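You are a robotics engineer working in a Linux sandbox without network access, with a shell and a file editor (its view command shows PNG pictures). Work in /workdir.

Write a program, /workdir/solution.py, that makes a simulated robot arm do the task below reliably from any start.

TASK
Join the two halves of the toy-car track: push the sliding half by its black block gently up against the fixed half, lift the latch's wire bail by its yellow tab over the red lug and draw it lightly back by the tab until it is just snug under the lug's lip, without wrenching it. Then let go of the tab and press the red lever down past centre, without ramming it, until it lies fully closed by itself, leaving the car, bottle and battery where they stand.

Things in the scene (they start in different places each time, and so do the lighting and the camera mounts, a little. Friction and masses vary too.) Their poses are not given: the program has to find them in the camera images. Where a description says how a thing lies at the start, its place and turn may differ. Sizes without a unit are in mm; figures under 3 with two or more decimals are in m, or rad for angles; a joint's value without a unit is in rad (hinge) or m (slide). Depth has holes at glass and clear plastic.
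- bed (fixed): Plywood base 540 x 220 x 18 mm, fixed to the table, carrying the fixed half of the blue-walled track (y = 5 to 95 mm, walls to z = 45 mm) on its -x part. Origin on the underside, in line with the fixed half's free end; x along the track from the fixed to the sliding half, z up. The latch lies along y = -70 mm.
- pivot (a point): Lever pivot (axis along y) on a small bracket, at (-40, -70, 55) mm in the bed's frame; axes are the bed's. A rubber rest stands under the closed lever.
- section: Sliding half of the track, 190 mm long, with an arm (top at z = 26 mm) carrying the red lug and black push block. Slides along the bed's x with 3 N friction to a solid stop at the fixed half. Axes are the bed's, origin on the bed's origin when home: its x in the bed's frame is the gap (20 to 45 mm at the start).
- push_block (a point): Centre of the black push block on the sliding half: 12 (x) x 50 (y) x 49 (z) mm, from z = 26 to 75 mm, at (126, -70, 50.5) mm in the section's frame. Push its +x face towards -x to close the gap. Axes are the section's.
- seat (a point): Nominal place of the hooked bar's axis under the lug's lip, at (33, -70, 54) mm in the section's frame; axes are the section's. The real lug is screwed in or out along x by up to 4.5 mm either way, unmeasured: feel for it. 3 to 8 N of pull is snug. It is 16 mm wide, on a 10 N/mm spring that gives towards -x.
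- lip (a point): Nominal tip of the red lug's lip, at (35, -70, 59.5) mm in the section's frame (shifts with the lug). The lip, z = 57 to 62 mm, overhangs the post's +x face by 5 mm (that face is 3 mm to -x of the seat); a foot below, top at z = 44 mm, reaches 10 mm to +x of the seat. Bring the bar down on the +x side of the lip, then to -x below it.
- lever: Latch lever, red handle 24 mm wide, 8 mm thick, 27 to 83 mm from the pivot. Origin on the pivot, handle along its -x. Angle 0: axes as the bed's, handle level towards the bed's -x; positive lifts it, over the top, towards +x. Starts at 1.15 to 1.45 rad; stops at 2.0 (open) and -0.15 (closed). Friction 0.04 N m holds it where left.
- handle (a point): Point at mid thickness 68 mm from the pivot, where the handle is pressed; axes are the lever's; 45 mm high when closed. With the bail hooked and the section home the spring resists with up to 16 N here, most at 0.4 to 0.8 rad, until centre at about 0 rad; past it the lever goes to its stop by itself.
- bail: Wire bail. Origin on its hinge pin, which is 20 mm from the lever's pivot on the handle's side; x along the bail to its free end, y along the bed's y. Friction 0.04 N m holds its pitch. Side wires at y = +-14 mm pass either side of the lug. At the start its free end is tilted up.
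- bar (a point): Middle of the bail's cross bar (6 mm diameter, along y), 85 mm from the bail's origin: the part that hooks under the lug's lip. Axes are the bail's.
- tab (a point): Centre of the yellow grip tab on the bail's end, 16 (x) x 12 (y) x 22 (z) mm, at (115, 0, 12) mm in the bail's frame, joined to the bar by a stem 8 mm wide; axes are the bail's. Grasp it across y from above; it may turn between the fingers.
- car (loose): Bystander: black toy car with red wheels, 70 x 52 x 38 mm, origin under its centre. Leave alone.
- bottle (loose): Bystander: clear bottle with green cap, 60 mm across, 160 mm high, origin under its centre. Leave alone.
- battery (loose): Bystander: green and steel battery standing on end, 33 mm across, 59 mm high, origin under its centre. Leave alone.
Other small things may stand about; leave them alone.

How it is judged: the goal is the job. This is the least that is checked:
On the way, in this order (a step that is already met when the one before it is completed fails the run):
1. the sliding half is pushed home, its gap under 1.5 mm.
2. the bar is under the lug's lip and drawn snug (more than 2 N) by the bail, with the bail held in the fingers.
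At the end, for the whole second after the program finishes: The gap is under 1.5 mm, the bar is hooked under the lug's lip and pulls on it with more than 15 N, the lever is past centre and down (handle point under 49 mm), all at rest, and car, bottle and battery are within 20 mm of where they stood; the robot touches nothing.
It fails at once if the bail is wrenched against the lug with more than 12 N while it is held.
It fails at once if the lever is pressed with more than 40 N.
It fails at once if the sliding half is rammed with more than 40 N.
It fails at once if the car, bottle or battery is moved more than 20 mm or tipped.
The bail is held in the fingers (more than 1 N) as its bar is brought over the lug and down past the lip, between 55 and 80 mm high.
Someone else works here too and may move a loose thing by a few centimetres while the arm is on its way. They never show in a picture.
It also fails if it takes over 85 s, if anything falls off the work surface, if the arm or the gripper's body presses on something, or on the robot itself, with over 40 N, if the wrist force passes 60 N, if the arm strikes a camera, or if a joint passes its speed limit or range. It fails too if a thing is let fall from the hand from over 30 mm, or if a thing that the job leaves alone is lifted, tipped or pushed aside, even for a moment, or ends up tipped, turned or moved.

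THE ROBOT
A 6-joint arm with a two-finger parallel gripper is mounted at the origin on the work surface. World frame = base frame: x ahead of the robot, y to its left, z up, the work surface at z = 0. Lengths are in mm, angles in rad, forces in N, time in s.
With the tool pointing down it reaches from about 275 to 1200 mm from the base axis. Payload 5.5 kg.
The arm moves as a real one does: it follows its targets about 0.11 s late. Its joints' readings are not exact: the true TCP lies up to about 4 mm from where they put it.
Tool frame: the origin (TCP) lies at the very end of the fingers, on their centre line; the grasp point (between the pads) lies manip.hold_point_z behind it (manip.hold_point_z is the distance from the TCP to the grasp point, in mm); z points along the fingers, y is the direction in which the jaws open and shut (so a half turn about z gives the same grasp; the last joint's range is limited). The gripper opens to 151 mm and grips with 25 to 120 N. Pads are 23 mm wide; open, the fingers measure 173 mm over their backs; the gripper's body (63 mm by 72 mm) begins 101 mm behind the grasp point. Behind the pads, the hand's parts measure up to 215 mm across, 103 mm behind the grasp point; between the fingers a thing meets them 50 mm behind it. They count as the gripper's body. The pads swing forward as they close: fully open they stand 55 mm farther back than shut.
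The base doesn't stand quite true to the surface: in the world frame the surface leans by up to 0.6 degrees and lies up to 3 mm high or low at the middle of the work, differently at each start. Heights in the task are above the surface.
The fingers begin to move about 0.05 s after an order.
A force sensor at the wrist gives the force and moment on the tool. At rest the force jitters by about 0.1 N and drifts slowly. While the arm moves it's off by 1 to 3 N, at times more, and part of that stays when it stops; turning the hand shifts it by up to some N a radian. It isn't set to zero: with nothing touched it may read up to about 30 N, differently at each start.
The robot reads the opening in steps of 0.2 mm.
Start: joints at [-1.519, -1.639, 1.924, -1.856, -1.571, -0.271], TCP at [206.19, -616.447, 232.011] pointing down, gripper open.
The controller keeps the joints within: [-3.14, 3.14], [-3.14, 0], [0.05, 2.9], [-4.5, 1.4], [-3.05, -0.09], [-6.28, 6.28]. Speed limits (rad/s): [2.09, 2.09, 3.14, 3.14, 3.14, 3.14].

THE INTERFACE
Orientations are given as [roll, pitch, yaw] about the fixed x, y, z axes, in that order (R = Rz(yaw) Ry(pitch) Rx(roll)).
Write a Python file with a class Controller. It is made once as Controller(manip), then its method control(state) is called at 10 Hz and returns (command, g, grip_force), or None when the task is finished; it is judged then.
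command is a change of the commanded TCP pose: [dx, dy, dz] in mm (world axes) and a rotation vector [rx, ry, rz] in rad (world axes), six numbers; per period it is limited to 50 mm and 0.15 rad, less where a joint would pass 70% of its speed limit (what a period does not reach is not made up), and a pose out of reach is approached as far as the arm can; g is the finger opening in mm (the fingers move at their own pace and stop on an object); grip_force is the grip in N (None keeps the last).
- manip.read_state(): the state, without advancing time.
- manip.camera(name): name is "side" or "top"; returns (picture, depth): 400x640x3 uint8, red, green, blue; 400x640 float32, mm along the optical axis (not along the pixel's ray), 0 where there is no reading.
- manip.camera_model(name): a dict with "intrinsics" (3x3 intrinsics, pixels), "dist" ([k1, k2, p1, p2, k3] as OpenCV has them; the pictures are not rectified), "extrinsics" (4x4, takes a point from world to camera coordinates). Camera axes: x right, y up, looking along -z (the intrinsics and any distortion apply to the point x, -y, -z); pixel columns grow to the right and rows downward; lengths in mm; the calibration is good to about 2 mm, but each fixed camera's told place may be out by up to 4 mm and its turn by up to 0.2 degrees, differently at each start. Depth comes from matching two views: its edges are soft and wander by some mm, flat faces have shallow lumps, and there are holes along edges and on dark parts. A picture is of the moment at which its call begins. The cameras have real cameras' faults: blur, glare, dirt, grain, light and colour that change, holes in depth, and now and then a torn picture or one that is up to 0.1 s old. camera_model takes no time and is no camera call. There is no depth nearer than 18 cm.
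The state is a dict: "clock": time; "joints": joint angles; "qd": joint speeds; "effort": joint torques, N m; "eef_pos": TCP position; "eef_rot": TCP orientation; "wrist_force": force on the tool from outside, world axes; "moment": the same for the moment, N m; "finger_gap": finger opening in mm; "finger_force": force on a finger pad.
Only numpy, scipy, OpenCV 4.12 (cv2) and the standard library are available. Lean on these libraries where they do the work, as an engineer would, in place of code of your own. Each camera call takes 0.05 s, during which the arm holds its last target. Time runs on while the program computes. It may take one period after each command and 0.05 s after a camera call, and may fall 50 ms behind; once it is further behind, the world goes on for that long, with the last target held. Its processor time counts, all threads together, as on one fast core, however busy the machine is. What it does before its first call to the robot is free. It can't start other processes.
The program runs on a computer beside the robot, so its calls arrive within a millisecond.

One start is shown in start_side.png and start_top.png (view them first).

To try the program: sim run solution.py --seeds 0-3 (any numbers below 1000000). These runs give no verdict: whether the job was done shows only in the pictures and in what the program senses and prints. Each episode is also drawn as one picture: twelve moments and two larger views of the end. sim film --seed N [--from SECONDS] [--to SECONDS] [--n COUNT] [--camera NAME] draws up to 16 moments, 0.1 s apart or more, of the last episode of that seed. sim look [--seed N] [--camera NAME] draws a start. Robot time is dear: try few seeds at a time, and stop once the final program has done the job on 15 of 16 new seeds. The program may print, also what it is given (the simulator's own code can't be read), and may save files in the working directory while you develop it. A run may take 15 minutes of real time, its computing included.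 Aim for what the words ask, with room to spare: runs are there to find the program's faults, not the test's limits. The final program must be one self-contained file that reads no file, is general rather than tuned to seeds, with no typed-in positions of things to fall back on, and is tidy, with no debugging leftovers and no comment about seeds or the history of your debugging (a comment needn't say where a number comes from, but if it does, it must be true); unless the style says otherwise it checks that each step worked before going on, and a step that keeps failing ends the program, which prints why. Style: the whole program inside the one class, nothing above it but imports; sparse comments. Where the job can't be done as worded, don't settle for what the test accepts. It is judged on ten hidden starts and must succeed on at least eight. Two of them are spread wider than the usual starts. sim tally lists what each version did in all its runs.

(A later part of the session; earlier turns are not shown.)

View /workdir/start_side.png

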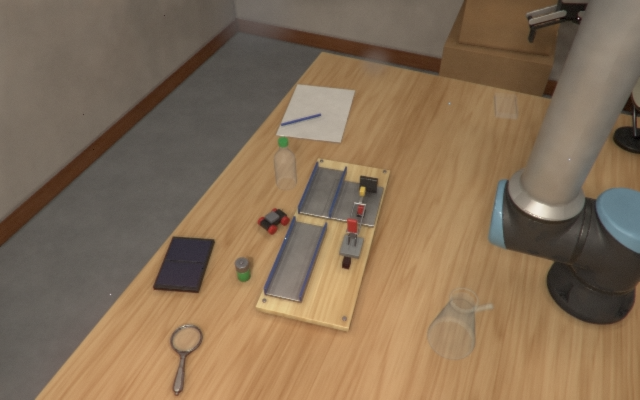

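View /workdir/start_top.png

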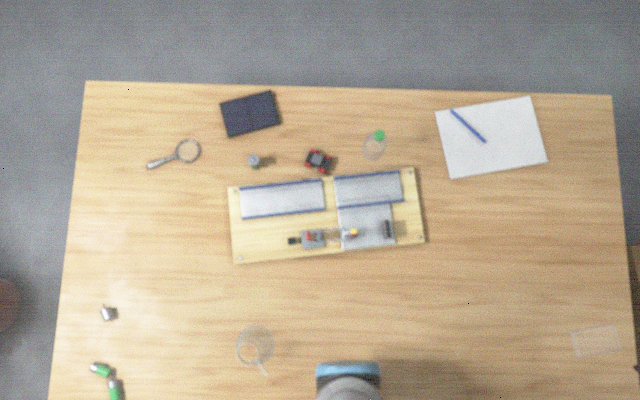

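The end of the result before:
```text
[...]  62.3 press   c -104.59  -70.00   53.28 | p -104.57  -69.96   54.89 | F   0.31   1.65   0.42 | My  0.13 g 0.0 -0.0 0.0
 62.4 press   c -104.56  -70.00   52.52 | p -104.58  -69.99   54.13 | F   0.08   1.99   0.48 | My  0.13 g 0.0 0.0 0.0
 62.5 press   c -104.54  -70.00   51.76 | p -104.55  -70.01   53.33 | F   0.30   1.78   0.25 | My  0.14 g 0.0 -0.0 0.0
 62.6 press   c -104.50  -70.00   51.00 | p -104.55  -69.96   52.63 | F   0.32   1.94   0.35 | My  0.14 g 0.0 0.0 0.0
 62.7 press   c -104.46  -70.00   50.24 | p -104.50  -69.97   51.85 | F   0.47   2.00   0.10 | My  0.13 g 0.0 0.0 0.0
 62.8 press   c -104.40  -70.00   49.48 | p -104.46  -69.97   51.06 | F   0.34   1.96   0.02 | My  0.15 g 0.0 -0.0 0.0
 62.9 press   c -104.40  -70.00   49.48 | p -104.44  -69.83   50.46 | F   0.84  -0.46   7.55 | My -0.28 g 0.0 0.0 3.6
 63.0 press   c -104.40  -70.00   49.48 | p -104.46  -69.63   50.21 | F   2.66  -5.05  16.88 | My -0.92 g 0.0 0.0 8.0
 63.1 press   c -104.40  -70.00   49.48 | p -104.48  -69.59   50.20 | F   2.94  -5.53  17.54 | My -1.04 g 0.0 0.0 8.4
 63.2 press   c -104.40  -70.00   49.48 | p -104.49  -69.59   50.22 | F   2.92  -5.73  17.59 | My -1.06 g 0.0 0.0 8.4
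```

View /workdir/pics/film_6_0.png

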